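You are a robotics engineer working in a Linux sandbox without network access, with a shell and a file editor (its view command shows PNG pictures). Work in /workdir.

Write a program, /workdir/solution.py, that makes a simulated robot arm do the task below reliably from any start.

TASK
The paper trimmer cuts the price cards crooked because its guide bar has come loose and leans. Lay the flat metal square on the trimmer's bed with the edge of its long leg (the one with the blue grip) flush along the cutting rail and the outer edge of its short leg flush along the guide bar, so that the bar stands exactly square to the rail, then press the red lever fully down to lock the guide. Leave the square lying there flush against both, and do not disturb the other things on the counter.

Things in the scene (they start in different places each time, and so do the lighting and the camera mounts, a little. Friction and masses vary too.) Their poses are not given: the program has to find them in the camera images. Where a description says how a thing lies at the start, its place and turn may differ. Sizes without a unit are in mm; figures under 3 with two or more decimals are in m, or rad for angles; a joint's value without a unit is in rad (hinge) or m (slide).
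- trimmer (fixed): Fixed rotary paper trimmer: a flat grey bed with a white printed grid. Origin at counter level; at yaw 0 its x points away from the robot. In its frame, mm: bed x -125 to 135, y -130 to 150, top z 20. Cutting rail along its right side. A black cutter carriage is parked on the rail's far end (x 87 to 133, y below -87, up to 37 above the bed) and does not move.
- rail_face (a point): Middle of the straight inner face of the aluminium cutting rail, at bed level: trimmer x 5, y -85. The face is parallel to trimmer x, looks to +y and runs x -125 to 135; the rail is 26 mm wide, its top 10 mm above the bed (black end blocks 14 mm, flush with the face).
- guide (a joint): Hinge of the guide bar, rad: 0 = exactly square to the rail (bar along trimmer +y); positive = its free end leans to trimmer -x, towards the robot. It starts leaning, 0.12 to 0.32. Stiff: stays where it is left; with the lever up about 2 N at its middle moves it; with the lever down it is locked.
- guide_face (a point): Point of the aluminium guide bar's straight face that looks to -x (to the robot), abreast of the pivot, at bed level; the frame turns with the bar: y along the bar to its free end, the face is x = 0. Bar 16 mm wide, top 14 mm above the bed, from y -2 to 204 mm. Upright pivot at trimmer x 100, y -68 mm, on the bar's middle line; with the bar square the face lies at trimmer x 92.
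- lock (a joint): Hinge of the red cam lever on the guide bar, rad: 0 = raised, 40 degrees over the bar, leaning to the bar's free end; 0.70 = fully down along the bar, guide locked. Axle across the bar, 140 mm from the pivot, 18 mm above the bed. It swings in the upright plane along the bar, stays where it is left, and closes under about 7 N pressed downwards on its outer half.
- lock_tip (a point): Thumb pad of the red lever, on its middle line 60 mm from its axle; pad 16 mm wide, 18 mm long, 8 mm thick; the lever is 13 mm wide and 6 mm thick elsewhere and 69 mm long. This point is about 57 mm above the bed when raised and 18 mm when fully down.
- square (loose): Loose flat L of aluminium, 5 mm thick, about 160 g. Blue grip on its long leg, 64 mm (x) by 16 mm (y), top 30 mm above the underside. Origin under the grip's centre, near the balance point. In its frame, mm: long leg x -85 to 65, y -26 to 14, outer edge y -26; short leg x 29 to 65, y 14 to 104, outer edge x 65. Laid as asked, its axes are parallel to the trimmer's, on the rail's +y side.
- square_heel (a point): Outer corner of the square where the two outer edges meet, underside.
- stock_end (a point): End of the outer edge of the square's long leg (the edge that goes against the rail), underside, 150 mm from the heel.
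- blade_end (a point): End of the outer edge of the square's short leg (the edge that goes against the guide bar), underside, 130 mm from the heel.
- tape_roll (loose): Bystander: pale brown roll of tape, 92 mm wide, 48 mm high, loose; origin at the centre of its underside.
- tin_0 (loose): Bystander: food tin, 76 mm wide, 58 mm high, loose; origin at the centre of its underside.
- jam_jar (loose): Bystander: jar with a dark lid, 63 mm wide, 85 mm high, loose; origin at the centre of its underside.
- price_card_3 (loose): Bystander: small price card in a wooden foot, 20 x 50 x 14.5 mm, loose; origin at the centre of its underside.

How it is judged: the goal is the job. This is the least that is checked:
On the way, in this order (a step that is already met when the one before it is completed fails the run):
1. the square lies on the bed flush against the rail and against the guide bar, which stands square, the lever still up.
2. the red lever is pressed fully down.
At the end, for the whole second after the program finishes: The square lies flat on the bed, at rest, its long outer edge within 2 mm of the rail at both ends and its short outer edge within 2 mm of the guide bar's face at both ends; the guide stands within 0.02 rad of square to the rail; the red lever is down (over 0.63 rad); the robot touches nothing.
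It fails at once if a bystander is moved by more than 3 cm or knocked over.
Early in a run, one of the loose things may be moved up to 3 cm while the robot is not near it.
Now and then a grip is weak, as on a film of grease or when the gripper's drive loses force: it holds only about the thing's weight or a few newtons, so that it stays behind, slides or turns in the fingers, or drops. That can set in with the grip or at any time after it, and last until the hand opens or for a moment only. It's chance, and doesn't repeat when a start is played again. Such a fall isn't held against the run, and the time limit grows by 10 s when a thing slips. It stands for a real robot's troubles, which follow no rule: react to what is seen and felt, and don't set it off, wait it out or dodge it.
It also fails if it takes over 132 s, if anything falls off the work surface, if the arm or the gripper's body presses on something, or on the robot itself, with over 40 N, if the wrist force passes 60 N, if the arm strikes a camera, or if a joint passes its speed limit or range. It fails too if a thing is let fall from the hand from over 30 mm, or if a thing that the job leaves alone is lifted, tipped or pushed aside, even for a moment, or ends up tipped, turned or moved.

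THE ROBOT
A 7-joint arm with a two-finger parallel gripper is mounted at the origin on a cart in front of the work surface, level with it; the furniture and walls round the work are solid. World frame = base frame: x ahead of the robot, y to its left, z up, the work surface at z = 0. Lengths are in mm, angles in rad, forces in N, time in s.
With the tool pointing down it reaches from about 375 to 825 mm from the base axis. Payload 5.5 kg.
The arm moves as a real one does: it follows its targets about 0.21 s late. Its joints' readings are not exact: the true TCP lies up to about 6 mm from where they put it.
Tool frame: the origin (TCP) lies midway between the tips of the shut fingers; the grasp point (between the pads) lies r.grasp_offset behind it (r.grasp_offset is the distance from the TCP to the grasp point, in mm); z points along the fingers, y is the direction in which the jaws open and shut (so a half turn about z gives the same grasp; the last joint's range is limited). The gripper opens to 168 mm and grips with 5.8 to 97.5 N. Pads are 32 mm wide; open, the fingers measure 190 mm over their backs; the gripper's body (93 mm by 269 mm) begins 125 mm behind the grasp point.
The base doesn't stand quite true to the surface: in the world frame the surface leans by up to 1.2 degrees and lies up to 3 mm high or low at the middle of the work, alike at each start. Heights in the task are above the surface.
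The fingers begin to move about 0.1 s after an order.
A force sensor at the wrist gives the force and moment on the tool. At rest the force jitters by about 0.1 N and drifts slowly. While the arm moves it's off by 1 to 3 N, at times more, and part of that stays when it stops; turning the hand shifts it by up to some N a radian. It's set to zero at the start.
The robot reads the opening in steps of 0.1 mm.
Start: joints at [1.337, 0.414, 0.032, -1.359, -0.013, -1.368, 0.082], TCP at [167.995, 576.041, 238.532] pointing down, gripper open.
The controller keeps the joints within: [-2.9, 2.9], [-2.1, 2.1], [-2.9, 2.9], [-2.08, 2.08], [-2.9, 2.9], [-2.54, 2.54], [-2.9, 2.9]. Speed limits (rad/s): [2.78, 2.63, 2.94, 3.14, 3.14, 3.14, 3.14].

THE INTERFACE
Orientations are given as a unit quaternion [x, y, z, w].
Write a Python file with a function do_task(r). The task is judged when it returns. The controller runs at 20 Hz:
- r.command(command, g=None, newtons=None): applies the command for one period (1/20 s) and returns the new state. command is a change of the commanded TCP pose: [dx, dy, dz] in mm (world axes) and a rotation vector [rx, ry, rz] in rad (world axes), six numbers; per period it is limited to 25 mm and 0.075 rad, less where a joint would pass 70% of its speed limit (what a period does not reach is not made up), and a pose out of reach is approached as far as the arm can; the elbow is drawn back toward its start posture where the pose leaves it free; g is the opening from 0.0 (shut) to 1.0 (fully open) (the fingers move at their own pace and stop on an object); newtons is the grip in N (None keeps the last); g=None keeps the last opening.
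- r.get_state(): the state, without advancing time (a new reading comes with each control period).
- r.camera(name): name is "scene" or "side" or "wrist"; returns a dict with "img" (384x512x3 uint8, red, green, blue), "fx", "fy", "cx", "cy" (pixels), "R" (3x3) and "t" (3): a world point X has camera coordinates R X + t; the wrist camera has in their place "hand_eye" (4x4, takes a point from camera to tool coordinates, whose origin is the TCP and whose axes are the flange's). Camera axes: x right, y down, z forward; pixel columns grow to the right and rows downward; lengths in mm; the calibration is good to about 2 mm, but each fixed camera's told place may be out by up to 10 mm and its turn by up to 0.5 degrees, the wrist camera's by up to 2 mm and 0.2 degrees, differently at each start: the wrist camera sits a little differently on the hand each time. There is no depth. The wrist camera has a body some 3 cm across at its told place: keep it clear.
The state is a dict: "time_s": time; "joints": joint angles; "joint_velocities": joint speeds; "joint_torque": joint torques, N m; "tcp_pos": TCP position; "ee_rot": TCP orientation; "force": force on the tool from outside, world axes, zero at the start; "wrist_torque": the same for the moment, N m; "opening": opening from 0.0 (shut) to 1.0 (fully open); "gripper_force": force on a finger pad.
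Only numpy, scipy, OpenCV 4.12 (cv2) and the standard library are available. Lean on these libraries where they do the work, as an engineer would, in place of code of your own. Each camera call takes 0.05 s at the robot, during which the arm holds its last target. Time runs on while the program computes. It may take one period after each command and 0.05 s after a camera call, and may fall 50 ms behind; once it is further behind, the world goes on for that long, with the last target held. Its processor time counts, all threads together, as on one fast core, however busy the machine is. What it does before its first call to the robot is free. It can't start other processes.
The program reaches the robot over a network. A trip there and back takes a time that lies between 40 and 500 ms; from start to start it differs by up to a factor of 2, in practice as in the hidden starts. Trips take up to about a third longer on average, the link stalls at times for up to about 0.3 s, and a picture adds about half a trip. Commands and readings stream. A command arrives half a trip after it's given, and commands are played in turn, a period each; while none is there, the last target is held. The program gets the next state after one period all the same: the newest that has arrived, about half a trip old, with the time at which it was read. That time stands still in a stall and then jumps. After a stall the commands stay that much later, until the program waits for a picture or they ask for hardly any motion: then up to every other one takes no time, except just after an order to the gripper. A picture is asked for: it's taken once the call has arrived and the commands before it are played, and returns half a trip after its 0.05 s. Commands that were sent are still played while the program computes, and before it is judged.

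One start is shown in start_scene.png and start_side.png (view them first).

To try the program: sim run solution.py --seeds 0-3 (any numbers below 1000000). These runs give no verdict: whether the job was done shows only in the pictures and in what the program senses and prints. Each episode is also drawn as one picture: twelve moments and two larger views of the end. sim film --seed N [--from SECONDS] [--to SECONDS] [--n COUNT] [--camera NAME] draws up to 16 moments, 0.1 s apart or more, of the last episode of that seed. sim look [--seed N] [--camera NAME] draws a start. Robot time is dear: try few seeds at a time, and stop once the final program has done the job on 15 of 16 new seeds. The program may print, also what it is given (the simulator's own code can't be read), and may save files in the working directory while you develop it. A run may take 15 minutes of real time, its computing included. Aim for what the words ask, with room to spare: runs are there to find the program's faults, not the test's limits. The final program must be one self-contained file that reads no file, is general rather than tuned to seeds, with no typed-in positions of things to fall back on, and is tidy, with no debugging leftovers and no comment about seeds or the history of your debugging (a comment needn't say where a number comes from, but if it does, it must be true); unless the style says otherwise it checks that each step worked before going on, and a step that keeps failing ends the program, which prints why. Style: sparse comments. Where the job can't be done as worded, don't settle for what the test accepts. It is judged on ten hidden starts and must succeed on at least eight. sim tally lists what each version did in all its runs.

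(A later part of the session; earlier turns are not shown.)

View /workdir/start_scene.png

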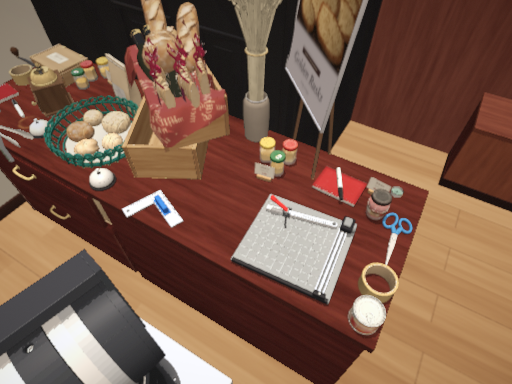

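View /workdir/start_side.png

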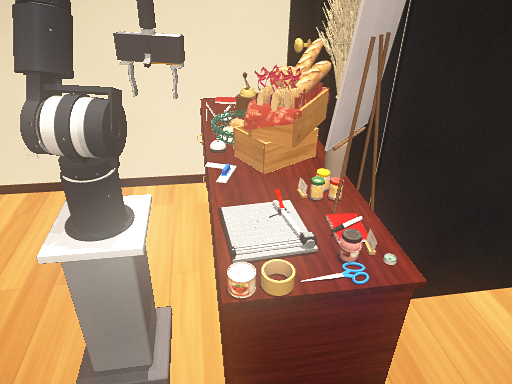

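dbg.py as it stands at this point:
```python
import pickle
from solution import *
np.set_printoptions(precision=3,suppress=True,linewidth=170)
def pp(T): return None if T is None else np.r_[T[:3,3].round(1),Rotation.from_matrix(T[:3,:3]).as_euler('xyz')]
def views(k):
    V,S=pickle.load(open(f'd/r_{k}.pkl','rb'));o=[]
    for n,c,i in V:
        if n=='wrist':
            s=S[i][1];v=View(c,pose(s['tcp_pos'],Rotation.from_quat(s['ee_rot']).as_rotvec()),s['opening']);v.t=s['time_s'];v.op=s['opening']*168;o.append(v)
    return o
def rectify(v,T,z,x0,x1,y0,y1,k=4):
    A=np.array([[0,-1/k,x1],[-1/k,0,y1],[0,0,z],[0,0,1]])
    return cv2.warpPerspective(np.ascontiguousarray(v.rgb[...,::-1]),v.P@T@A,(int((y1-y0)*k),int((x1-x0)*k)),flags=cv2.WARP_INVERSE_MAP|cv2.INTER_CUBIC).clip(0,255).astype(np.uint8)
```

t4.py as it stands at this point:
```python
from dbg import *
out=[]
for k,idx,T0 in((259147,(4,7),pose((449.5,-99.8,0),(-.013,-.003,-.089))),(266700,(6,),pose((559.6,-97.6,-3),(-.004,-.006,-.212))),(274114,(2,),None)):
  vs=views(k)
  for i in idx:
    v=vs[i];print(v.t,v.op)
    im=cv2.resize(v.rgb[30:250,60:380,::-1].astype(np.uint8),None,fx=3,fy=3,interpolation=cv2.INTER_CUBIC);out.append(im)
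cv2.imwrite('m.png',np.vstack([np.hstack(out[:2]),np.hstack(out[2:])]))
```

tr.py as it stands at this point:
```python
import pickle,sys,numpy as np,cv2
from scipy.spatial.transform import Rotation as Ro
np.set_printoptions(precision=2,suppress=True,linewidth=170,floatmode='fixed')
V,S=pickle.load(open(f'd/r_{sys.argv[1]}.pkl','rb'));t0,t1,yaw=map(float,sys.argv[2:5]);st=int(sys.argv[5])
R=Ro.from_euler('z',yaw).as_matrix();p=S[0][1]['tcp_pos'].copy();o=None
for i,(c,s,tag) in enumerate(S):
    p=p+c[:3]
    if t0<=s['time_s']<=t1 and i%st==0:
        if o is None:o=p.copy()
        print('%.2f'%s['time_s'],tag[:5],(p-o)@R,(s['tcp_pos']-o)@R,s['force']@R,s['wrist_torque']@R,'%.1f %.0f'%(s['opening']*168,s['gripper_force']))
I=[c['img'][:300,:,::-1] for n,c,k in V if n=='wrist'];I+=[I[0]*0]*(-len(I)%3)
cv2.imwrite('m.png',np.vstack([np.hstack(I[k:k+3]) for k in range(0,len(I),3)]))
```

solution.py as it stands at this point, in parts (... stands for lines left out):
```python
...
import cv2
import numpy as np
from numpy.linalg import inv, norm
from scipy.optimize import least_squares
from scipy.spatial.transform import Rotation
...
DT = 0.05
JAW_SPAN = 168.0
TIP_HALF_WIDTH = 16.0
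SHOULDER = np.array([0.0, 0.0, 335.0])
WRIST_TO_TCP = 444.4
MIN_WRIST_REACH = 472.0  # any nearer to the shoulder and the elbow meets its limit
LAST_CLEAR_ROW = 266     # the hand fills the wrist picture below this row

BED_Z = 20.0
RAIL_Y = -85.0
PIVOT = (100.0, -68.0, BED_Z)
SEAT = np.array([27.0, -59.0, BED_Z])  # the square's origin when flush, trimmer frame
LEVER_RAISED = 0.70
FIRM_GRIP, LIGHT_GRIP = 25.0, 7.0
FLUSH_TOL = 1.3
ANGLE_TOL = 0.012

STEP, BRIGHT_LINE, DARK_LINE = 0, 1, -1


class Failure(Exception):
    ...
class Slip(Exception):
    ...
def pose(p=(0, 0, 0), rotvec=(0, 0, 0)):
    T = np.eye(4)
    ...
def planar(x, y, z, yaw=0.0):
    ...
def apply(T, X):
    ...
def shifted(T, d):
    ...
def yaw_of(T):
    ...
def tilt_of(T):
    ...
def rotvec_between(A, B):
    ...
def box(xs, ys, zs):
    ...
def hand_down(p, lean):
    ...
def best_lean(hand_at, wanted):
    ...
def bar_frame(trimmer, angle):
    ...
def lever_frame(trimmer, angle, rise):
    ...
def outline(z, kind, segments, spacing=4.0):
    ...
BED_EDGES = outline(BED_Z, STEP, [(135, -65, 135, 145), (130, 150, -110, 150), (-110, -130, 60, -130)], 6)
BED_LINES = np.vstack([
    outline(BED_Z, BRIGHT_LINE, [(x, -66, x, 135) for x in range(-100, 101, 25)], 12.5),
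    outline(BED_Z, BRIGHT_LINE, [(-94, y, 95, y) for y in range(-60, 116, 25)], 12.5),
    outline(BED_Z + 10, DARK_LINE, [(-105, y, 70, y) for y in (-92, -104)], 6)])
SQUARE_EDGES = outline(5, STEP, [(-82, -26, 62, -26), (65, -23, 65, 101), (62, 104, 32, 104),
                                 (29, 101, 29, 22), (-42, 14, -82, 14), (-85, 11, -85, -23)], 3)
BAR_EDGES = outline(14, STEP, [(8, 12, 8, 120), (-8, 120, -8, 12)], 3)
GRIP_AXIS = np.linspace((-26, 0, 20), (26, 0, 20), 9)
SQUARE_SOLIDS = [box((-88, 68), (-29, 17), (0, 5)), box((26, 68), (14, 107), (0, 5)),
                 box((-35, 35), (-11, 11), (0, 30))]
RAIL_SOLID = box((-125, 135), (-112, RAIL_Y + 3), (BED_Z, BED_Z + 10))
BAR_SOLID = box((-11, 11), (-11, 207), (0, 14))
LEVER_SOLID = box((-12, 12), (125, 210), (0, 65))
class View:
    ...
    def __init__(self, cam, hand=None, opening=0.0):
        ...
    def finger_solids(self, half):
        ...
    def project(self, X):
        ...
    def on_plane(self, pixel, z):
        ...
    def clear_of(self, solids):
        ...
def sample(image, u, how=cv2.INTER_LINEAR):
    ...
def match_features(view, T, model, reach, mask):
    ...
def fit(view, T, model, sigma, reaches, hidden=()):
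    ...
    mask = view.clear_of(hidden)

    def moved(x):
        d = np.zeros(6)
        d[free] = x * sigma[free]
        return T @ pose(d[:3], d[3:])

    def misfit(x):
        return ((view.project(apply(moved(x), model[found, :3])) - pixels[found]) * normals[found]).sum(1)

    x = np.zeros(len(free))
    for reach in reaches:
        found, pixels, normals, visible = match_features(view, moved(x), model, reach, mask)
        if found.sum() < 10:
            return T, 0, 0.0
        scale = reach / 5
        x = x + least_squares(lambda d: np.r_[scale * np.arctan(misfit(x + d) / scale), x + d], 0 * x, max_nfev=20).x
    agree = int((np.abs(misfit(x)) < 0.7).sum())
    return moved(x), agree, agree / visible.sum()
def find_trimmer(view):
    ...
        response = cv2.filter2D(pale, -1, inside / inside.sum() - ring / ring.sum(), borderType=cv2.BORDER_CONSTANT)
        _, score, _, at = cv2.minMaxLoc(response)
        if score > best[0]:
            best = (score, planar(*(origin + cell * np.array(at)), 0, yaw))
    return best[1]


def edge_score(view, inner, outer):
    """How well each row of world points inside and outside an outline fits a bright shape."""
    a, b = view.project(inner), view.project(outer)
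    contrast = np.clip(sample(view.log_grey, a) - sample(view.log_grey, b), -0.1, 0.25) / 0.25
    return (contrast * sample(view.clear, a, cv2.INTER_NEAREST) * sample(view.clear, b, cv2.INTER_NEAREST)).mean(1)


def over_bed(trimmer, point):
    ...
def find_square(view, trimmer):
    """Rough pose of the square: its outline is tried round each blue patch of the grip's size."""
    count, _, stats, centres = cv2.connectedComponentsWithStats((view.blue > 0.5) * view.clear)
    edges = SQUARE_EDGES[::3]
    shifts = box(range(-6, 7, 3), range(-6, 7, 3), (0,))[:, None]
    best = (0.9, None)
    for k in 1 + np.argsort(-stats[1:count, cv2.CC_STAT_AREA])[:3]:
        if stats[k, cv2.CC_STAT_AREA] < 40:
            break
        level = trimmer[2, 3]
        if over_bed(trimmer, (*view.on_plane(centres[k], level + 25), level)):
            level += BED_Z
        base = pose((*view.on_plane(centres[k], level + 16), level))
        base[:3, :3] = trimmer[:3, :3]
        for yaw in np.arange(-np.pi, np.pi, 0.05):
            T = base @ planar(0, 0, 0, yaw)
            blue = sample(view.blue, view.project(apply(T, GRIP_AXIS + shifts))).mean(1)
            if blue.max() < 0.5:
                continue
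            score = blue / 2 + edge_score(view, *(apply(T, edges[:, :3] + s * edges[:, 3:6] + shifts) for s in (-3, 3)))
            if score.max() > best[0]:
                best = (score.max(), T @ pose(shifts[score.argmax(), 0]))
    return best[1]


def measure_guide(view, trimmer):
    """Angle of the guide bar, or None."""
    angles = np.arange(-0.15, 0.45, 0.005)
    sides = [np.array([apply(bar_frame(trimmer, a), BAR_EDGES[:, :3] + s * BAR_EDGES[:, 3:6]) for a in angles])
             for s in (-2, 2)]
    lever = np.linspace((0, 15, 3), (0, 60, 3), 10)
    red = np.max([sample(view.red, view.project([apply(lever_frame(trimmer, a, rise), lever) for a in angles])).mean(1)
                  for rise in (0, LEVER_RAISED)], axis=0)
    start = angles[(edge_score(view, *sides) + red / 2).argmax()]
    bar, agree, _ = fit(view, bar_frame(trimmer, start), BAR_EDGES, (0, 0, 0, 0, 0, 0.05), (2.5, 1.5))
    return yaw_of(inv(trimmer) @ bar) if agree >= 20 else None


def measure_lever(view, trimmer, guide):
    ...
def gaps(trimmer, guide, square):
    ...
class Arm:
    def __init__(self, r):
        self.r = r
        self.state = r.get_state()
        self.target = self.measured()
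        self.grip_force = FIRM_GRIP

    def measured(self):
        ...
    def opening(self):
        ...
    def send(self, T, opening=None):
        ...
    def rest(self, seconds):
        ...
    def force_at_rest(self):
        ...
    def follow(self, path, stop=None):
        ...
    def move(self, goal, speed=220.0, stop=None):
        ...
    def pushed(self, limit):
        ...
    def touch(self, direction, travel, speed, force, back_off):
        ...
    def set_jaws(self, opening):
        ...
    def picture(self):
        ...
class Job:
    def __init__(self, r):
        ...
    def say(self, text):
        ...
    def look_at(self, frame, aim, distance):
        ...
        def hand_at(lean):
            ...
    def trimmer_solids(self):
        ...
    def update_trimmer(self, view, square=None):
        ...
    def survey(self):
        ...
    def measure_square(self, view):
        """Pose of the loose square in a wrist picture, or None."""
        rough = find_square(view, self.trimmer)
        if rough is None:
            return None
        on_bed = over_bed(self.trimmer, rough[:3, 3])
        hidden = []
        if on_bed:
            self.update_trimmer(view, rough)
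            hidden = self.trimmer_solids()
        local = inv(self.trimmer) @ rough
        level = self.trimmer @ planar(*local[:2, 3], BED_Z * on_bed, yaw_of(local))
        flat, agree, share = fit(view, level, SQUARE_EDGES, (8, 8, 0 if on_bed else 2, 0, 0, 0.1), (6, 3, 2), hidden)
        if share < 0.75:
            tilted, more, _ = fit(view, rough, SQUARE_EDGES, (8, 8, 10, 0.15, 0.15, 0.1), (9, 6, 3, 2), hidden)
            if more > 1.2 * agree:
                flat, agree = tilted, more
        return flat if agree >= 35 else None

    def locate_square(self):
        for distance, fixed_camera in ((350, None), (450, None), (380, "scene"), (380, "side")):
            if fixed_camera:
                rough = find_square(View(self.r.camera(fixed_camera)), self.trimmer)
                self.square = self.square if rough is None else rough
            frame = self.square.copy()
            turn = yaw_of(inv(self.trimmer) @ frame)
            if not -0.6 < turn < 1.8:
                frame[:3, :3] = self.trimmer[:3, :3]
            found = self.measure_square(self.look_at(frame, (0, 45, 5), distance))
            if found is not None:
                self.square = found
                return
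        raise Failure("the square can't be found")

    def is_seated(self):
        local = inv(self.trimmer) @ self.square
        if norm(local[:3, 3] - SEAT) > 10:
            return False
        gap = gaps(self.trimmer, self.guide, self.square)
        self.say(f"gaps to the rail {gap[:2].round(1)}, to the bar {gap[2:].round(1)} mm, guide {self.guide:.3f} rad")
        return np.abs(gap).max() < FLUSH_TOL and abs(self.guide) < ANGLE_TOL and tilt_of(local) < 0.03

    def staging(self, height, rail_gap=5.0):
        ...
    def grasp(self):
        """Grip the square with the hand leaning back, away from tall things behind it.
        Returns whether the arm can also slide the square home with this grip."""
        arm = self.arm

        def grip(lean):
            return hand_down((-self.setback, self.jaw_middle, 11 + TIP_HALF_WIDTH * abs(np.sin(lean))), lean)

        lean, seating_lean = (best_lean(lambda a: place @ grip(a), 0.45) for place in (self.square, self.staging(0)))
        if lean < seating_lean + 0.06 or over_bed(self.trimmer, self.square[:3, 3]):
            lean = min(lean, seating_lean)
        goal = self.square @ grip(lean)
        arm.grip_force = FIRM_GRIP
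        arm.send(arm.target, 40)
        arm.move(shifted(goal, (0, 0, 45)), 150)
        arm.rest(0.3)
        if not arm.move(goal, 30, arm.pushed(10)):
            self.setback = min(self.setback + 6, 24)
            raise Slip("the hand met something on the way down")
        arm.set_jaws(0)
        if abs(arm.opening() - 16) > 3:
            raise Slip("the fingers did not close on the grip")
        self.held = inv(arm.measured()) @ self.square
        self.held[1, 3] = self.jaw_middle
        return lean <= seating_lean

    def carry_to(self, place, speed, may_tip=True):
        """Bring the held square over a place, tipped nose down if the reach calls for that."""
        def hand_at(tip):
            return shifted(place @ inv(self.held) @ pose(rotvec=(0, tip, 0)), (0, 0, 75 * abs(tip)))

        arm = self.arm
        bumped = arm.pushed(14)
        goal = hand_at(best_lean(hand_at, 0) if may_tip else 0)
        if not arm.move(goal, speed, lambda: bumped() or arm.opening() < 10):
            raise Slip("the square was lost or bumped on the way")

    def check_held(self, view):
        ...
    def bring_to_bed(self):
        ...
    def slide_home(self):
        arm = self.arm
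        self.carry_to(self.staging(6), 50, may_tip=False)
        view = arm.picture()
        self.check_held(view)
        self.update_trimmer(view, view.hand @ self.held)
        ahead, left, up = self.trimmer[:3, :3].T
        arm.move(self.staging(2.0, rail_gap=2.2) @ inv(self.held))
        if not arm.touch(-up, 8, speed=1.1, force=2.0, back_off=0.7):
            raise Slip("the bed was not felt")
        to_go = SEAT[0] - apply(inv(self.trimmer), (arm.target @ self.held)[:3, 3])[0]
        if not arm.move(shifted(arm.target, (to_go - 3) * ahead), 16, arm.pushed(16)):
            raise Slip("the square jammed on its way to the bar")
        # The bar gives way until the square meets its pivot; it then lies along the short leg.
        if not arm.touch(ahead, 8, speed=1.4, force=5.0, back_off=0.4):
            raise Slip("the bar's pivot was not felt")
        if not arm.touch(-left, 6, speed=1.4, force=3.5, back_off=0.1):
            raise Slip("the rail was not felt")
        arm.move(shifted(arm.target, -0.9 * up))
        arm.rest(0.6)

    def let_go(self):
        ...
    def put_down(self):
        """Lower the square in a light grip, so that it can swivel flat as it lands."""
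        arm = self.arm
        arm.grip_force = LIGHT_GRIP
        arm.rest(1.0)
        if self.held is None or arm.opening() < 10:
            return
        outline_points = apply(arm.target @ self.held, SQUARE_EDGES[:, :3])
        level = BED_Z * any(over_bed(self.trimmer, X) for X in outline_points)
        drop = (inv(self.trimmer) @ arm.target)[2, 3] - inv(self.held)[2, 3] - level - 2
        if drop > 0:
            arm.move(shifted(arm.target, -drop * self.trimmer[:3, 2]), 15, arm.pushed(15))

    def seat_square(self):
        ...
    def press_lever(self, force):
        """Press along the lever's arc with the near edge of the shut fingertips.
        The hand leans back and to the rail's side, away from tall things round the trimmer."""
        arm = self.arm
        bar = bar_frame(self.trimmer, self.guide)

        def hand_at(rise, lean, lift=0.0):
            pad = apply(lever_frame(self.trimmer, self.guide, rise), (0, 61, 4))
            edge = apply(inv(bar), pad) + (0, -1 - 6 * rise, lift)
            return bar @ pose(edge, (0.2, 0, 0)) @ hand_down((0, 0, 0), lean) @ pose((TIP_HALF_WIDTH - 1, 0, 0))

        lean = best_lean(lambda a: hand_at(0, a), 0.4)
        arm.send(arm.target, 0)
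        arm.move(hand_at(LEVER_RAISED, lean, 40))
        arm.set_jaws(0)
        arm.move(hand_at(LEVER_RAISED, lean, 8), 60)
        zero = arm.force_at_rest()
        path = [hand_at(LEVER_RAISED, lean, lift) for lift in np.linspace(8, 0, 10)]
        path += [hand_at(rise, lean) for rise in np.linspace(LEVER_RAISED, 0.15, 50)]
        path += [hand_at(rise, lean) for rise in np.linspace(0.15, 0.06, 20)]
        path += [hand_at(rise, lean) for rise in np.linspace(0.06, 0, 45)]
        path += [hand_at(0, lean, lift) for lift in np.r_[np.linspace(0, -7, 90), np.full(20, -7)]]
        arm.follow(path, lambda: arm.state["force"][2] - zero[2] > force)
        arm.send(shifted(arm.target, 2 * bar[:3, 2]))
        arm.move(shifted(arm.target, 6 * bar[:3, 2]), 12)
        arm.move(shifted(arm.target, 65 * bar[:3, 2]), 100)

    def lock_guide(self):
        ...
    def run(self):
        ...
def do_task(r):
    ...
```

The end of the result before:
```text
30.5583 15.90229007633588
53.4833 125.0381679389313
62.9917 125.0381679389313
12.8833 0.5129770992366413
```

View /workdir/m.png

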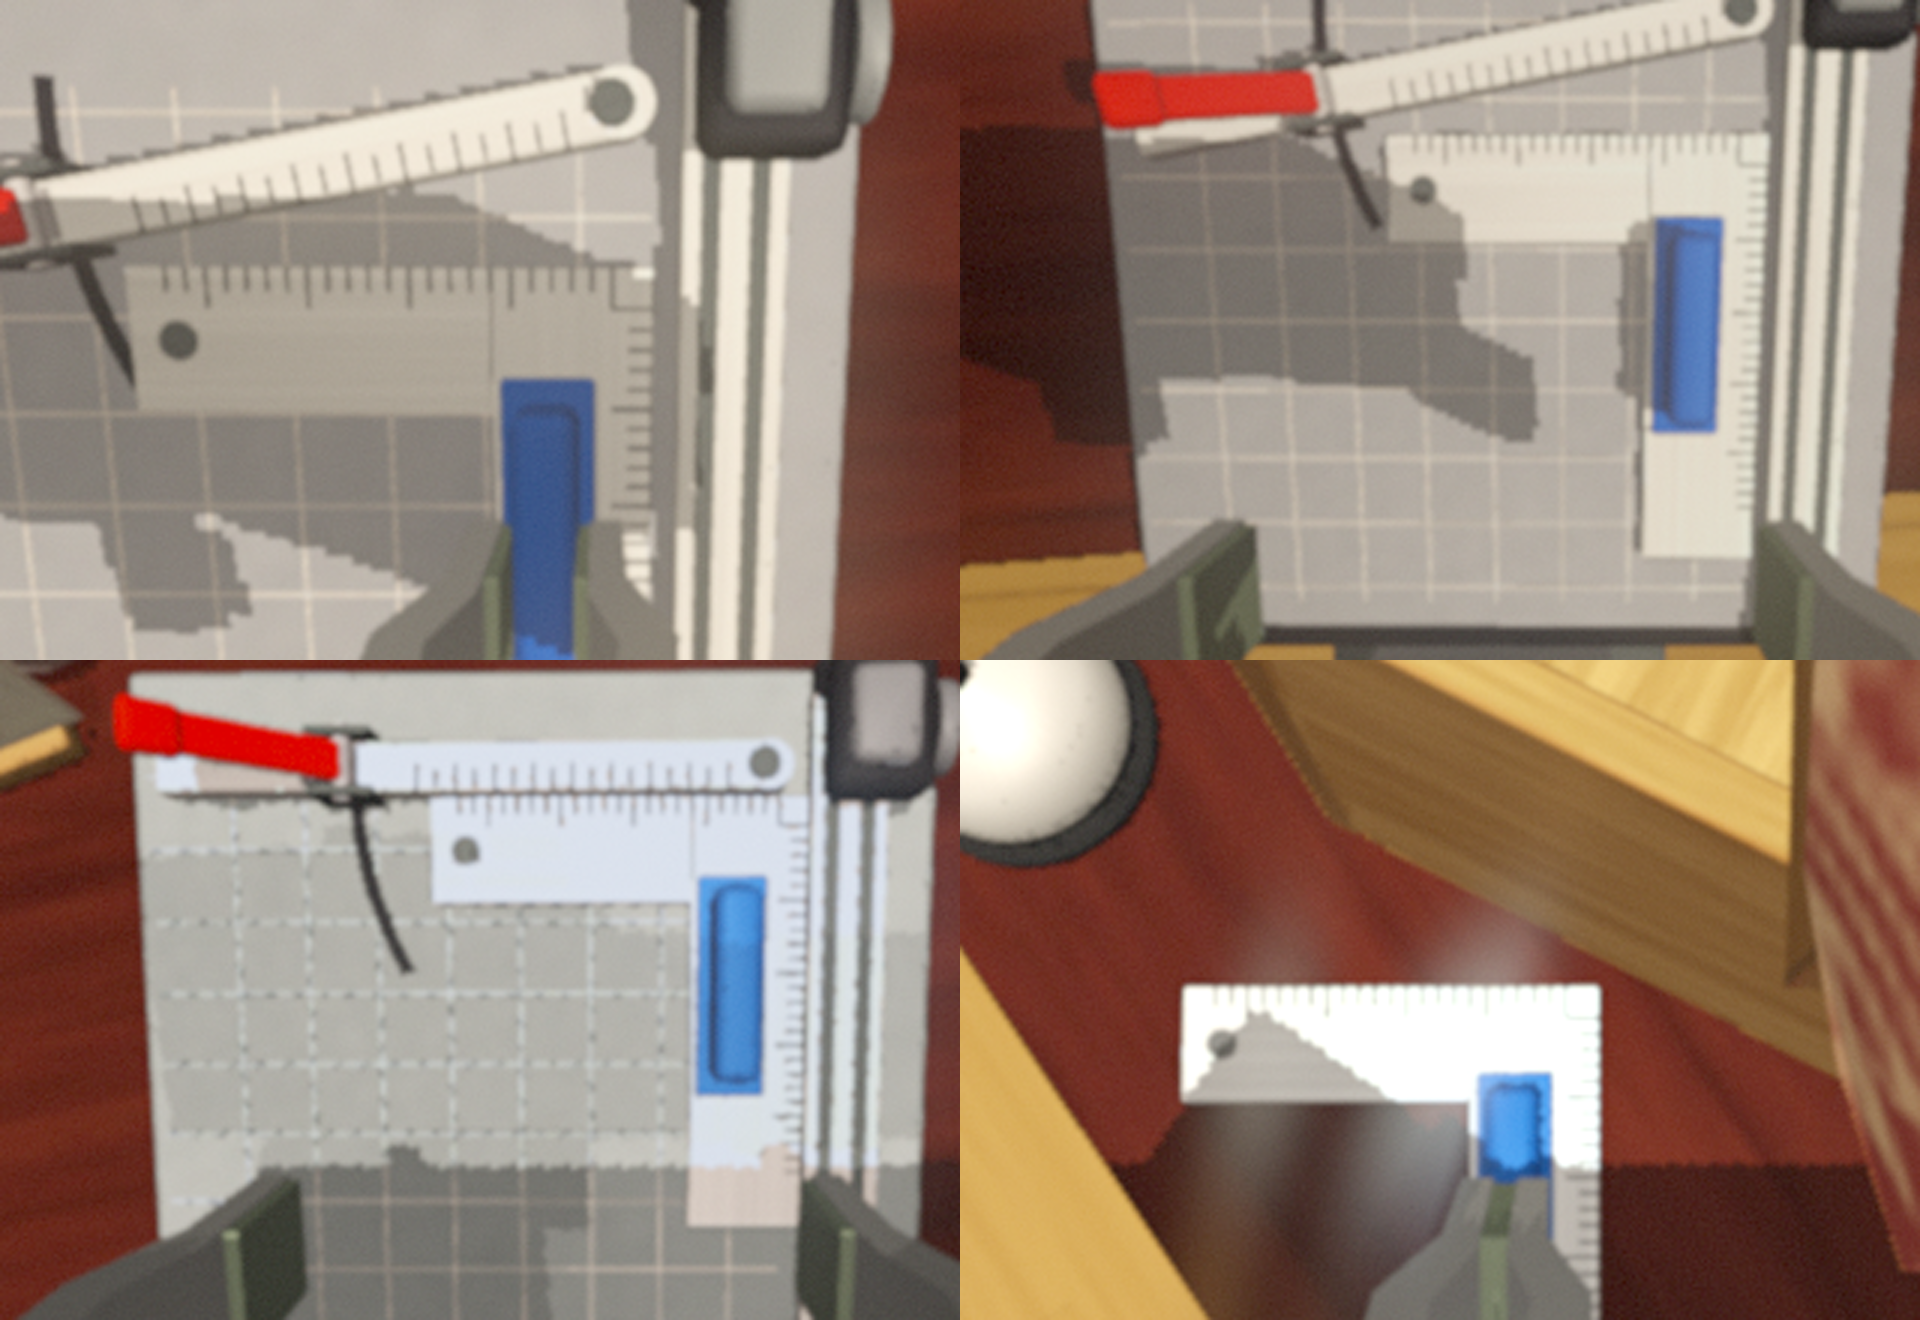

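```bash
cd /workdir; cat > t4.py <<'E'
from dbg import *
out=[]
def show(v,T,E,mask,reach=2):
    f,px,n,vis=match_features(v,T,E,reach,mask);r=((px-v.project(apply(T,E[:,:3])))*n).sum(1)
    k=np.r_[0,np.cumsum(np.abs(np.diff(E[:,3:6],axis=0)).sum(1)>0)]
    print('    ',' | '.join('%d/%d %.2f±%.2f'%((f&(k==j)).sum(),(vis&(k==j)).sum(),np.median(r[f&(k==j)]),np.std(r[f&(k==j)])) if (f&(k==j)).any() else '-' for j in range(k.max()+1)))
    return px[f]
for k,idx,T0,g in((259147,(3,5,7,8,10,12),pose((449.5,-99.8,0),(-.013,-.003,-.089)),.18),(266700,(4,6,8,9),pose((559.6,-97.6,-3),(-.004,-.006,-.212)),0)):
  vs=views(k)
  for i in idx:
    v=vs[i];j=Job.__new__(Job);j.trimmer=T0;j.guide=g
    rough=find_square(v,T0)
    if rough is None: print('none',v.t,v.op);continue
    j.update_trimmer(v,rough);local=inv(j.trimmer)@rough;hid=j.trimmer_solids()
    T,a,s=fit(v,j.trimmer@planar(*local[:2,3],20,yaw_of(local)),SQUARE_EDGES,(8,8,0,0,0,.1),(6,3,2),hid)
    print(v.t,pp(local),pp(inv(j.trimmer)@T),a,round(s,2),round(j.guide,4));px=show(v,T,SQUARE_EDGES,v.clear_of(hid));show(v,bar_frame(j.trimmer,j.guide),BAR_EDGES,v.clear)
    if v.t>53 and len(out)<2:
        im=cv2.resize(v.rgb[...,::-1].astype(np.uint8),None,fx=5,fy=5,interpolation=cv2.INTER_CUBIC)
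        for p in px: cv2.circle(im,tuple(np.int32((p+.5)*5)),2,(0,200,0),-1)
        for p in v.project(apply(T,SQUARE_EDGES[:,:3])): cv2.circle(im,tuple(np.int32((p+.5)*5)),1,(0,0,255),-1)
        out.append(im[250:1200,900:1800])
cv2.imwrite('m.png',np.hstack(out))
E
python3 t4.py; cp m.png m2.png; python3 tr.py 274114 52 62.5 -.228 5
```

View /workdir/m2.png

```text
24.75 [  1.8   -51.5    19.5     0.     -0.      0.008] [  0.1   -49.5    20.      0.      0.      0.003] 129 0.87 0.1803
     36/43 -0.09±0.79 | 42/42 -0.18±0.20 | 11/11 -0.54±0.37 | 27/27 -0.27±0.16 | 14/14 -0.08±0.17 | 11/11 -0.26±0.06
     37/37 -0.98±0.19 | 37/37 -0.16±0.18
42.225 [  0.9   -63.6    19.6     0.      0.      0.009] [ -1.    -59.     20.      0.      0.     -0.003] 104 1.0 0.1807
     - | 41/41 -0.29±0.16 | 11/11 0.01±0.27 | 27/27 -0.24±0.06 | 14/14 0.03±0.25 | 11/11 -0.47±0.05
     37/37 -1.03±0.15 | 37/37 -0.12±0.16
53.4833 [ -0.5   -55.9    19.3    -0.     -0.      0.008] [ -2.4 -54.1  20.   -0.    0.    0. ] 81 0.67 0.1817
     19/19 -0.11±0.12 | 42/42 -0.09±0.15 | 11/11 -0.37±0.36 | 27/27 -1.20±0.10 | 14/14 -0.03±0.10 | 11/11 -1.09±0.12
     37/37 -1.01±0.12 | 37/37 -0.10±0.13
63.375 [ -3.    -52.6    19.4    -0.      0.      0.008] [ -2.4   -53.8    20.      0.      0.     -0.008] 105 0.72 0.1815
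     41/41 -0.09±0.11 | 42/42 -0.09±0.16 | 11/11 -0.33±0.31 | 27/27 -1.08±0.10 | 14/14 -0.08±0.09 | 11/11 -0.94±0.04
     37/37 -1.08±0.10 | 37/37 -0.09±0.12
76.4667 [ -0.6   -53.2    19.5    -0.     -0.      0.009] [ -2.8   -54.5    20.      0.      0.     -0.018] 117 0.9 0.181
     24/24 -0.10±0.11 | 42/42 -0.16±0.15 | 11/11 -0.18±0.13 | 27/27 -0.55±0.11 | 14/14 -0.01±0.11 | 12/12 -0.98±0.04
     37/37 -1.01±0.14 | 37/37 -0.11±0.13
94.525 [  0.1   -55.8    19.6    -0.      0.      0.008] [ -1.8   -57.2    20.      0.      0.     -0.001] 68 0.65 0.1809
     - | 42/42 -0.08±0.12 | 11/11 -0.10±0.20 | 27/27 -0.86±0.08 | 14/14 0.04±0.16 | 11/11 -1.04±0.03
     37/37 -1.03±0.13 | 37/37 -0.11±0.14
33.8417 [ -8.6  -49.7   19.     0.    -0.     0.01] [ -9.3   -47.9    20.      0.      0.      0.005] 123 0.85 0.2507
     40/41 -0.26±0.34 | 41/41 -0.29±0.30 | 10/11 -0.71±0.63 | 27/27 -0.62±0.06 | 14/14 -0.18±0.13 | 10/10 -0.21±0.04
     37/37 -0.31±0.29 | 37/37 -0.12±0.29
62.9917 [ 24.2   -63.4    19.3    -0.     -0.     -0.041] [ 27.3 -59.3  20.   -0.    0.   -0. ] 60 1.0 0.0101
     - | - | 9/9 0.08±0.17 | 27/27 -0.03±0.17 | 14/14 -0.06±0.24 | 10/10 0.14±0.02
     37/37 -0.18±0.15 | 37/37 -0.68±0.16
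88.2917 [ 24.    -63.3    19.9     0.     -0.     -0.042] [ 27.3   -59.1    20.      0.      0.     -0.002] 61 1.0 0.0008
     - | - | 10/10 0.23±0.21 | 27/27 -0.04±0.08 | 14/14 -0.25±0.23 | 10/10 0.18±0.02
     37/37 -0.57±0.19 | 37/37 -0.16±0.14
102.8333 [ 24.4   -63.     19.9     0.     -0.     -0.042] [ 27.2   -59.4    20.      0.      0.     -0.002] 59 1.0 0.0001
     - | - | 10/10 0.11±0.19 | 27/27 -0.04±0.05 | 14/14 -0.09±0.12 | 8/8 0.33±0.01
     37/37 -0.12±0.12 | 37/37 -0.43±0.16
52.14 slide [0.00 0.00 0.00] [-0.07  0.03 -0.78] [-0.36 -0.93  2.47] [-0.29  0.07 -0.01] 15.9 25
52.38 slide [2.57 0.00 0.01] [-0.02  0.24 -1.11] [ 1.02 -1.38  2.79] [-0.38 -0.17  0.00] 15.9 25
52.67 slide [7.43 0.00 0.04] [-0.07  0.32 -1.26] [ 1.24 -1.21  2.06] [-0.31 -0.26  0.00] 15.9 25
52.92 slide [13.50  0.01  0.08] [ 0.15  0.23 -0.47] [ 0.07  0.02 -2.33] [-0.04 -0.12 -0.00] 15.9 25
53.17 slide [19.43  0.01  0.11] [6.08 0.65 0.93] [ 0.46 -0.70 -1.31] [-0.04 -0.16 -0.00] 15.9 25
53.33 slide [23.90  0.01  0.14] [8.55 0.65 0.49] [-1.94 -0.70 -1.08] [-0.03  0.40  0.20] 15.9 25
53.66 slide [25.92  0.01  0.15] [17.05  0.49  0.55] [-1.45 -0.34 -1.99] [0.01 0.38 0.19] 15.9 25
53.93 touch [25.98  0.01  0.15] [22.34  0.35  0.58] [-1.64 -0.29 -1.27] [0.04 0.34 0.21] 15.9 25
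54.14 touch [25.98  0.01  0.15] [24.59  0.33  0.68] [-1.33 -0.13 -1.39] [0.04 0.37 0.21] 15.9 25
54.36 touch [25.98  0.01  0.15] [25.78  0.31  0.61] [-1.18  0.29 -1.04] [0.12 0.33 0.21] 15.9 25
54.65 touch [25.98  0.01  0.15] [26.08  0.28  0.22] [-0.64  0.11 -1.35] [0.14 0.30 0.21] 15.9 25
54.90 touch [25.98  0.01  0.15] [26.39  0.27  0.02] [-0.77  0.25 -1.65] [0.08 0.35 0.18] 15.9 25
55.15 touch [26.12  0.01  0.15] [26.77  0.44  0.93] [ 0.92 -0.33 -2.04] [-0.02 -0.20  0.01] 15.9 25
55.43 touch [26.47  0.01  0.15] [25.75  0.29  0.83] [ 1.04 -0.22 -1.90] [-0.03 -0.26  0.02] 15.9 25
55.69 touch [26.82  0.01  0.16] [25.40  0.25  0.76] [ 1.26 -0.81 -1.82] [-0.03 -0.26  0.01] 15.9 25
55.83 touch [27.17  0.01  0.16] [25.70  0.27  0.72] [ 0.85 -0.70 -1.69] [-0.03 -0.18 -0.00] 15.9 25
56.17 touch [27.52  0.01  0.16] [26.56  0.29  0.67] [ 0.67 -0.62 -2.26] [-0.04 -0.17  0.01] 15.9 25
56.43 touch [27.87  0.01  0.16] [26.91  0.26  0.65] [-0.18 -0.76 -1.48] [-0.08  0.06  0.07] 15.9 25
56.60 touch [28.22  0.01  0.16] [27.08  0.23  0.64] [-1.31 -1.09 -1.20] [-0.16  0.33  0.15] 15.9 25
56.94 touch [28.57  0.01  0.17] [27.58  0.28  0.62] [-1.15 -0.93 -1.05] [-0.09  0.34  0.17] 15.9 25
57.17 touch [28.92  0.01  0.17] [27.92  0.29  0.61] [-1.16 -0.67 -0.76] [-0.04  0.36  0.18] 15.9 25
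57.44 touch [29.27  0.01  0.17] [28.29  0.30  0.60] [-0.94 -0.43 -1.15] [0.05 0.36 0.19] 15.9 25
57.67 touch [29.62  0.01  0.17] [28.61  0.29  0.58] [-1.68 -0.09 -0.78] [0.08 0.37 0.21] 15.9 25
57.92 touch [29.97  0.01  0.17] [28.95  0.25  0.56] [-1.44 -0.20 -0.60] [0.08 0.37 0.21] 15.9 25
58.19 touch [30.32  0.01  0.18] [29.30  0.23  0.53] [-1.44 -0.07 -0.70] [0.09 0.37 0.20] 15.9 25
58.43 touch [30.67  0.01  0.18] [29.61  0.22  0.49] [-1.20 -0.22 -0.57] [0.08 0.36 0.21] 15.9 25
58.69 touch [31.02  0.01  0.18] [29.93  0.20  0.46] [-1.27 -0.19 -0.59] [0.09 0.38 0.21] 15.9 25
58.92 touch [31.37  0.01  0.18] [30.20  0.19  0.42] [-1.25 -0.27 -0.38] [0.09 0.38 0.21] 15.9 25
59.18 touch [31.72  0.01  0.19] [31.09  0.27  0.57] [-2.53 -0.14 -0.79] [0.03 0.68 0.18] 15.9 25
59.42 touch [32.07  0.02  0.19] [31.46  0.29  0.65] [-1.67 -0.39 -1.07] [-0.03  0.47  0.17] 15.9 25
59.69 touch [32.42  0.02  0.19] [31.57  0.29  0.69] [-2.17 -0.56 -0.86] [-0.02  0.62  0.17] 15.9 25
59.94 touch [32.77  0.02  0.19] [31.95  0.29  0.71] [-2.50 -0.35 -0.93] [-0.03  0.59  0.18] 15.9 25
60.18 touch [33.12  0.02  0.19] [32.29  0.30  0.71] [-2.38 -0.42 -0.79] [-0.03  0.58  0.16] 15.9 25
60.43 touch [33.47  0.02  0.20] [32.64  0.30  0.71] [-2.52 -0.21 -1.08] [-0.03  0.59  0.17] 15.9 25
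60.67 touch [33.82  0.02  0.20] [32.97  0.31  0.71] [-2.25 -0.27 -0.89] [-0.02  0.60  0.15] 15.9 25
60.93 touch [33.98  0.02  0.20] [33.33  0.31  0.72] [-2.11 -0.27 -0.96] [0.00 0.59 0.16] 15.9 25
61.19 touch [33.98  0.02  0.20] [33.69  0.32  0.72] [-1.80 -0.28 -0.60] [0.02 0.59 0.16] 15.9 25
61.44 touch [33.98  0.02  0.20] [34.00  0.32  0.72] [-2.12 -0.31 -0.88] [0.03 0.63 0.16] 15.9 25
61.65 touch [33.98  0.02  0.20] [34.26  0.33  0.83] [-2.22 -0.41 -0.93] [-0.04  0.63  0.17] 15.9 25
61.94  [34.28  0.24  0.67] [34.64  0.38  1.01] [-2.40 -1.13 -0.76] [-0.18  0.64  0.14] 15.9 25
62.19 put_d [34.43  0.35  0.92] [34.96  0.46  1.15] [-2.64 -1.62 -1.32] [-0.28  0.64  0.12] 15.9 25
62.36 put_d [34.43  0.35  0.92] [35.18  0.56  1.25] [-2.19 -1.55 -0.81] [-0.28  0.61  0.11] 15.9 25
```

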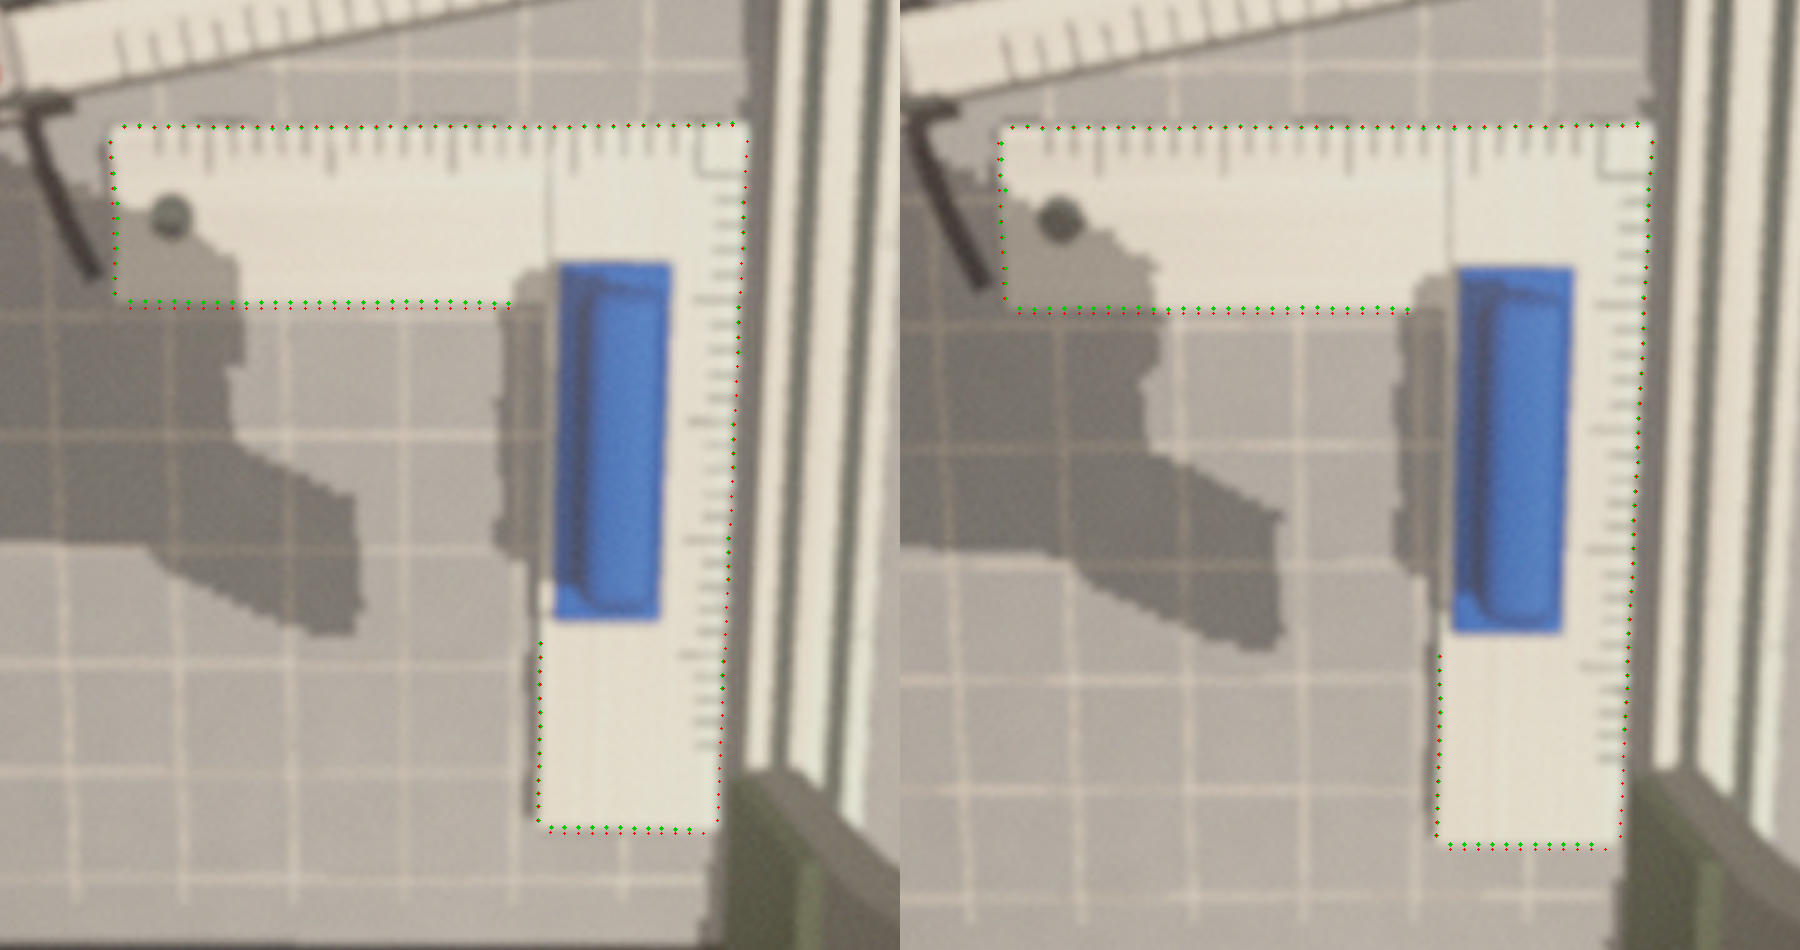

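```bash
cd /workdir; python3 - <<'E'
s=open('solution.py').read()
def rep(a,b):
    global s
    assert s.count(a)==1,(a,s.count(a)); s=s.replace(a,b)
def between(a,b,new):
    global s
    i=s.index(a);j=s.index(b,i);s=s[:i]+new+s[j:]
rep("FIRM_GRIP, LIGHT_GRIP = 25.0, 7.0\n","FIRM_GRIP, LIGHT_GRIP = 16.0, 7.0  # the light one yields before the stiff arm can press hard\n")
rep("d[free] = x * sigma[free]","d[free] = x[1:] * sigma[free]")
rep('''    def misfit(x):
        return ((view.project(apply(moved(x), model[found, :3])) - pixels[found]) * normals[found]).sum(1)

    x = np.zeros(len(free))
''','''    def misfit(x):
        # x[0] widens all step edges alike, for glare and bevels
        error = view.project(apply(moved(x), model[found, :3])) - pixels[found]
        return (error * normals[found]).sum(1) + 0.5 * x[0] * (model[found, 6] == STEP)

    x = np.zeros(1 + len(free))
''')
rep("def edge_score(view, inner, outer):","def edge_score(view, mask, inner, outer):")
rep("sample(view.clear, a, cv2.INTER_NEAREST) * sample(view.clear, b, cv2.INTER_NEAREST)","sample(mask, a, cv2.INTER_NEAREST) * sample(mask, b, cv2.INTER_NEAREST)")
rep("    best = (0.9, None)\n","    mask = view.clear_of([apply(trimmer, RAIL_SOLID)])\n    best = (0.75, None)\n")
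rep("""            score = blue / 2 + edge_score(view, *(apply(T, edges[:, :3] + s * edges[:, 3:6] + shifts) for s in (-3, 3)))
""","""            sides = [apply(T, edges[:, :3] + s * edges[:, 3:6] + shifts) for s in (-3, 3)]
            score = blue / 2 + edge_score(view, mask, *sides)
""")
rep("edge_score(view, *sides) + red","edge_score(view, view.clear, *sides) + red")
rep("BAR_EDGES, (0, 0, 0, 0, 0, 0.05), (2.5, 1.5))","BAR_EDGES, (1, 0, 0, 0, 0, 0.05), (3, 2))")
between("        if share < 0.75:","    def locate_square",'''        if share < 0.8:
            # It may have fallen half on to the bed, the rail or the bar.
            tilted, more, better = fit(view, rough, SQUARE_EDGES, (8, 8, 10, 0.15, 0.15, 0.1), (9, 6, 3, 2))
            local = inv(self.trimmer) @ tilted
            if more > 1.2 * agree and tilt_of(local) > 0.05 and local[2, 3] > BED_Z * on_bed - 2:
                flat, agree, share = tilted, more, better
        return flat if agree >= 35 and share > 0.5 else None

''')
rep("np.abs(gap).max() < FLUSH_TOL","-3 < gap.min() and gap.max() < FLUSH_TOL")
rep("        arm.grip_force = FIRM_GRIP\n        arm.send(arm.target, 40)","        arm.grip_force = LIGHT_GRIP\n        arm.send(arm.target, 40)")
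rep("""            raise Slip("the square was lost or bumped on the way")
""","""            raise Slip("the square was lost or bumped on the way")
        arm.grip_force = FIRM_GRIP
""")
rep("        self.grip_force = FIRM_GRIP\n","        self.grip_force = LIGHT_GRIP\n")
rep("arm.pushed(14)","arm.pushed(20)")
between("        ahead, left, up =","        # The bar gives way",'''        ahead, left, _ = self.trimmer[:3, :3].T
        arm.move(self.staging(2.0, rail_gap=2.5) @ inv(self.held))
        to_go = SEAT[0] - self.staging_x()
        if not arm.move(shifted(arm.target, (to_go - 3) * ahead), 16, arm.pushed(25)):
            raise Slip("the square jammed on its way to the bar")
'''.replace("self.staging_x()","apply(inv(self.trimmer), (arm.target @ self.held)[:3, 3])[0]"))
rep("        arm.move(shifted(arm.target, -0.9 * up))\n        arm.rest(0.6)\n","        arm.rest(0.3)\n")
rep("        arm.set_jaws(0)\n        arm.move(hand_at(LEVER_RAISED, lean, 8)","        arm.grip_force = FIRM_GRIP\n        arm.set_jaws(0)\n        arm.move(hand_at(LEVER_RAISED, lean, 8)")
open('solution.py','w').write(s)
E
cat > t5.py <<'E'
from dbg import *
import glob,sys
for f in (sys.argv[1:] or sorted(glob.glob('d/r_*'))):
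    k=f[4:-4];V,S=pickle.load(open(f,'rb'));vs=views(k);print(k)
    j=Job.__new__(Job);v=vs[0]
    T,_,_=fit(v,find_trimmer(v),BED_EDGES,(20,20,5,0,0,.1),(12,6,3));j.trimmer,a,s=fit(v,T,BED_LINES,(5,5,5,.02,.02,.02),(5,3,1.5));j.guide=measure_guide(v,j.trimmer);print('  ',pp(j.trimmer),a,j.guide)
    for v in vs[1:]:
        if v.op>100:
            r=find_square(v,j.trimmer);q=j.measure_square(v)
            print('   %.1f'%v.t,None if r is None else pp(inv(j.trimmer)@r)[[0,1,5]],None if q is None else (pp(inv(j.trimmer)@q),gaps(j.trimmer,j.guide,q).round(1)),round(j.guide,4));j.square=q
        elif v.op>10:
            h=[s for c,s,t in S if t=='grasp' and s['time_s']<v.t][-1];H=pose(h['tcp_pos'],Rotation.from_quat(h['ee_rot']).as_rotvec());held=inv(H)@j.square;held[1,3]=0
            seen,a,s=fit(v,v.hand@held,SQUARE_EDGES,(4,4,3,0,0,.02),(6,3,2));held2=inv(v.hand)@seen;m=''
            if norm((inv(j.trimmer)@seen)[:3,3]-SEAT)<60:
                j.update_trimmer(v,seen);t=[s for c,s,t in S if t=='touch' and v.t<s['time_s']<v.t+10]
                if t:
                    h=min(t,key=lambda s:s['tcp_pos'][2]);m='z at bed touch %.1f'%(inv(j.trimmer)@pose(h['tcp_pos'],Rotation.from_quat(h['ee_rot']).as_rotvec())@held2)[2,3]
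            print('   %.1f held'%v.t,pp(inv(held)@held2),a,round(s,2),round(j.guide,4),m)
E
python3 t5.py
```

```text
259147
   [ 450.6   -103.       0.5     -0.013   -0.004   -0.09 ] 287 0.18520517728079372
   8.2 [ 53.9   317.4     0.658] (array([ 53.7  , 318.9  ,  -0.1  ,   0.   ,   0.   ,   0.684]), array([ 330.1,  424.9, -103.2,  -41. ])) 0.1852
   14.5 held [-1.2   -0.2   -1.5   -0.     0.    -0.001] 101 1.0 0.1852 
   24.8 [  1.9   -51.5     0.007] (array([  0.1  , -49.5  ,  20.   ,   0.   ,   0.   ,   0.003]), array([ 9.3,  9.7, 27.6,  4.1])) 0.185
   30.6 held [-1.2    0.3   -3.5    0.     0.    -0.002] 97 0.95 0.1828 z at bed touch 17.4
   42.2 [  0.7   -57.7     0.009] (array([ -0.9  , -58.6  ,  20.   ,  -0.   ,   0.   ,  -0.002]), array([ 0.5,  0.3, 30.4,  6.4])) 0.1843
   48.0 held [ 0.2   -0.2   -6.7    0.     0.    -0.003] 93 0.9 0.1827 
   53.5 [ -0.6   -56.1     0.009] (array([ -2.   , -53.7  ,  20.   ,  -0.   ,   0.   ,  -0.001]), array([ 5.4,  5.2, 30.5,  6.5])) 0.1845
   63.4 [ -3.    -52.6     0.008] (array([ -1.9  , -54.1  ,  20.   ,   0.   ,   0.   ,  -0.008]), array([ 5.6,  4.3, 30.8,  6. ])) 0.1839
   69.6 held [-0.4    0.5   -4.4    0.     0.    -0.003] 98 0.96 0.1825 
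   76.5 [ -3.8   -56.2    -0.041] (array([ -2.4  , -54.5  ,  20.   ,   0.   ,   0.   ,  -0.016]), array([ 5.8,  3.4, 31.7,  5.9])) 0.184
   82.1 held [-0.1   -0.    -2.1   -0.     0.    -0.003] 94 0.91 0.1827 z at bed touch 19.1
   94.5 [  0.1   -59.      0.009] (array([ -1.4, -56.7,  20. ,   0. ,   0. ,  -0. ]), array([ 2.3,  2.3, 30.5,  6.7])) 0.1839
266700
   [560.2   -99.9    -1.4    -0.004  -0.006  -0.213] 171 0.2421223486027201
   8.3 [-156.8    344.4      1.458] (array([-157.   ,  346.9  ,   -1.2  ,    0.   ,    0.   ,    1.493]), array([345.1, 494.7,  96.9, 220.3])) 0.2421
   18.2 [-158.5    346.7      1.508] (array([-156.6  ,  346.8  ,   -2.3  ,    0.   ,    0.   ,    1.496]), array([345.1, 494.7,  96.7, 220.3])) 0.2421
   24.1 held [-0.2 -0.6 -1.5 -0.   0.  -0. ] 102 1.0 0.2421 
   33.8 [ -8.7   -49.5     0.009] (array([ -9.3  , -48.   ,  20.   ,  -0.   ,   0.   ,   0.001]), array([11. , 11.1, 36.4,  5.1])) 0.2437
   39.2 held [-0.4   -0.4   -2.4    0.     0.     0.004] 100 0.98 0.2466 z at bed touch 19.8
   63.0 [ 24.2   -60.6    -0.044] (array([ 27.2  , -59.4  ,  20.   ,   0.   ,   0.   ,  -0.001]), array([-0.3, -0.4, -0. , -1.1])) 0.0073
   68.5 held [ 0.6    0.2    2.5   -0.     0.     0.015] 32 0.32 0.0067 z at bed touch 24.6
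   88.3 [ 24.1   -60.5    -0.044] (array([ 27.3  , -59.1  ,  20.   ,  -0.   ,   0.   ,  -0.002]), array([ 0.1, -0.3, -0.2, -0.7])) 0.0024
   102.8 [ 24.7   -60.2     0.008] (array([ 27.2  , -59.4  ,  20.   ,   0.   ,   0.   ,  -0.002]), array([-0.2, -0.5, -0.2, -0.2])) -0.0017
268129
   [542.3   -46.4    -0.3    -0.007   0.002   0.219] 302 0.1843913149709536
   7.1 [ -6.7   230.8     0.658] (array([ -5.5 , 233.6 ,  -1.3 ,   0.  ,   0.  ,   0.69]), array([244.4, 339.9, -29.1,  33.9])) 0.1844
   12.3 held [-0.4    0.4   -1.3    0.     0.     0.001] 100 1.0 0.1844 
   16.5 held [-0.4    0.1   -0.5   -0.     0.     0.001] 100 1.0 0.1841 z at bed touch 20.1
   34.4 [ 26.7   -58.1     0.008] (array([ 27.3  , -59.3  ,  20.   ,  -0.   ,   0.   ,  -0.003]), array([ 0. , -0.5, -0.2, -0.5])) -0.0011
   46.2 [ 26.5  -57.7    0.01] (array([ 27.4  , -59.2  ,  20.   ,   0.   ,   0.   ,  -0.001]), array([-0.1, -0.3, -0.4,  0.1])) -0.0052
268321
   [ 555.6   -151.9     -1.      -0.006    0.001   -0.241] 276 0.1392727833585661
   7.9 [-145.3    281.1      0.708] (array([-145.5  ,  278.6  ,   -1.3  ,    0.   ,    0.   ,    0.679]), array([290. , 384.2, 117.9, 184.7])) 0.1393
   13.1 held [ 0.8 -0.5 -1.8 -0.   0.  -0. ] 101 1.0 0.1393 
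   17.7 held [ 0.7   -0.4   -1.6   -0.     0.    -0.001] 98 0.97 0.137 z at bed touch 19.7
   37.7 [ 27.4   -57.7     0.007] (array([ 27.1, -59. ,  20. ,   0. ,   0. ,   0. ]), array([-0.1, -0. , -0.1,  0.1])) -0.0014
   51.9 [ 24.7  -57.1    0.01] (array([ 27. , -59.1,  20. ,   0. ,   0. ,   0. ]), array([-0.1, -0.1, -0. ,  0.1])) -0.0003
274114
   [442.1    13.6    -1.1    -0.006  -0.006  -0.23 ] 283 0.18369497769575538
   6.9 [-35.6   305.5     1.208] (array([-35.8  , 306.3  ,  -1.4  ,   0.   ,   0.   ,   1.197]), array([302.6, 442.3,   0.7, 111.1])) 0.1837
   17.8 [-38.8   307.6     1.208] (array([-37.7  , 306.5  ,  -0.1  ,   0.   ,   0.   ,   1.197]), array([302.9, 442.5,   2.5, 112.8])) 0.1837
   23.7 held [-1.5   -0.1   -1.6    0.     0.    -0.004] 100 0.99 0.1837 
   33.8 [ -0.    -46.5     0.004] (array([  0.5  , -47.8  ,  20.   ,   0.   ,   0.   ,  -0.003]), array([11.5, 11. , 27. ,  3. ])) 0.1832
   42.6 [ -0.2   -44.5     0.009] (array([  0.3  , -45.7  ,  20.   ,   0.   ,   0.   ,  -0.004]), array([13.6, 13. , 26.9,  2.8])) 0.1831
   48.0 held [-1.1    0.4   -1.    -0.     0.     0.001] 90 0.88 0.1821 z at bed touch 22.0
   66.7 [ 25.1   -59.      0.009] (array([ 26.5  , -57.4  ,  20.   ,   0.   ,   0.   ,  -0.001]), array([1.6, 1.5, 0.5, 0.5])) -0.0006
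   72.1 held [-0.6    0.2   -1.5    0.     0.    -0.002] 102 1.0 -0.0002 z at bed touch 19.7
   91.2 [ 25.4   -60.8     0.008] (array([ 27.1, -59. ,  20. ,   0. ,   0. ,   0. ]), array([-0. , -0. , -0.2,  0.2])) -0.0027
   106.0 [ 25.6   -60.3     0.009] (array([ 27.1, -59.1,  20. ,  -0. ,   0. ,   0. ]), array([-0.1, -0.1, -0.2,  0.2])) -0.0024
274380
   [ 553.2   -153.5      0.4     -0.006   -0.       0.151] 281 0.20273994523939237
   8.8 [-15.4   415.9     1.158] (array([-13.8  , 414.4  ,  -0.7  ,   0.   ,   0.   ,   1.162]), array([411.1, 548.8, -52.3,  54.2])) 0.2027
   14.4 held [ 0.5   -1.8   -1.9    0.     0.    -0.002] 101 1.0 0.2027 
   20.1 held [ 0.2   -2.    -1.2   -0.     0.    -0.004] 100 0.99 0.2039 z at bed touch 19.4
   41.9 [ 25.9  -57.5    0.01] (array([ 26.2  , -59.   ,  20.   ,   0.   ,   0.   ,  -0.002]), array([ 0.2, -0.1,  0.9,  0.4])) 0.0017
   57.9 [ 26.5  -60.1    0.01] (array([ 26.3  , -59.1  ,  20.   ,  -0.   ,   0.   ,  -0.001]), array([-0. , -0.1,  0.8,  0.5])) 0.0012
```

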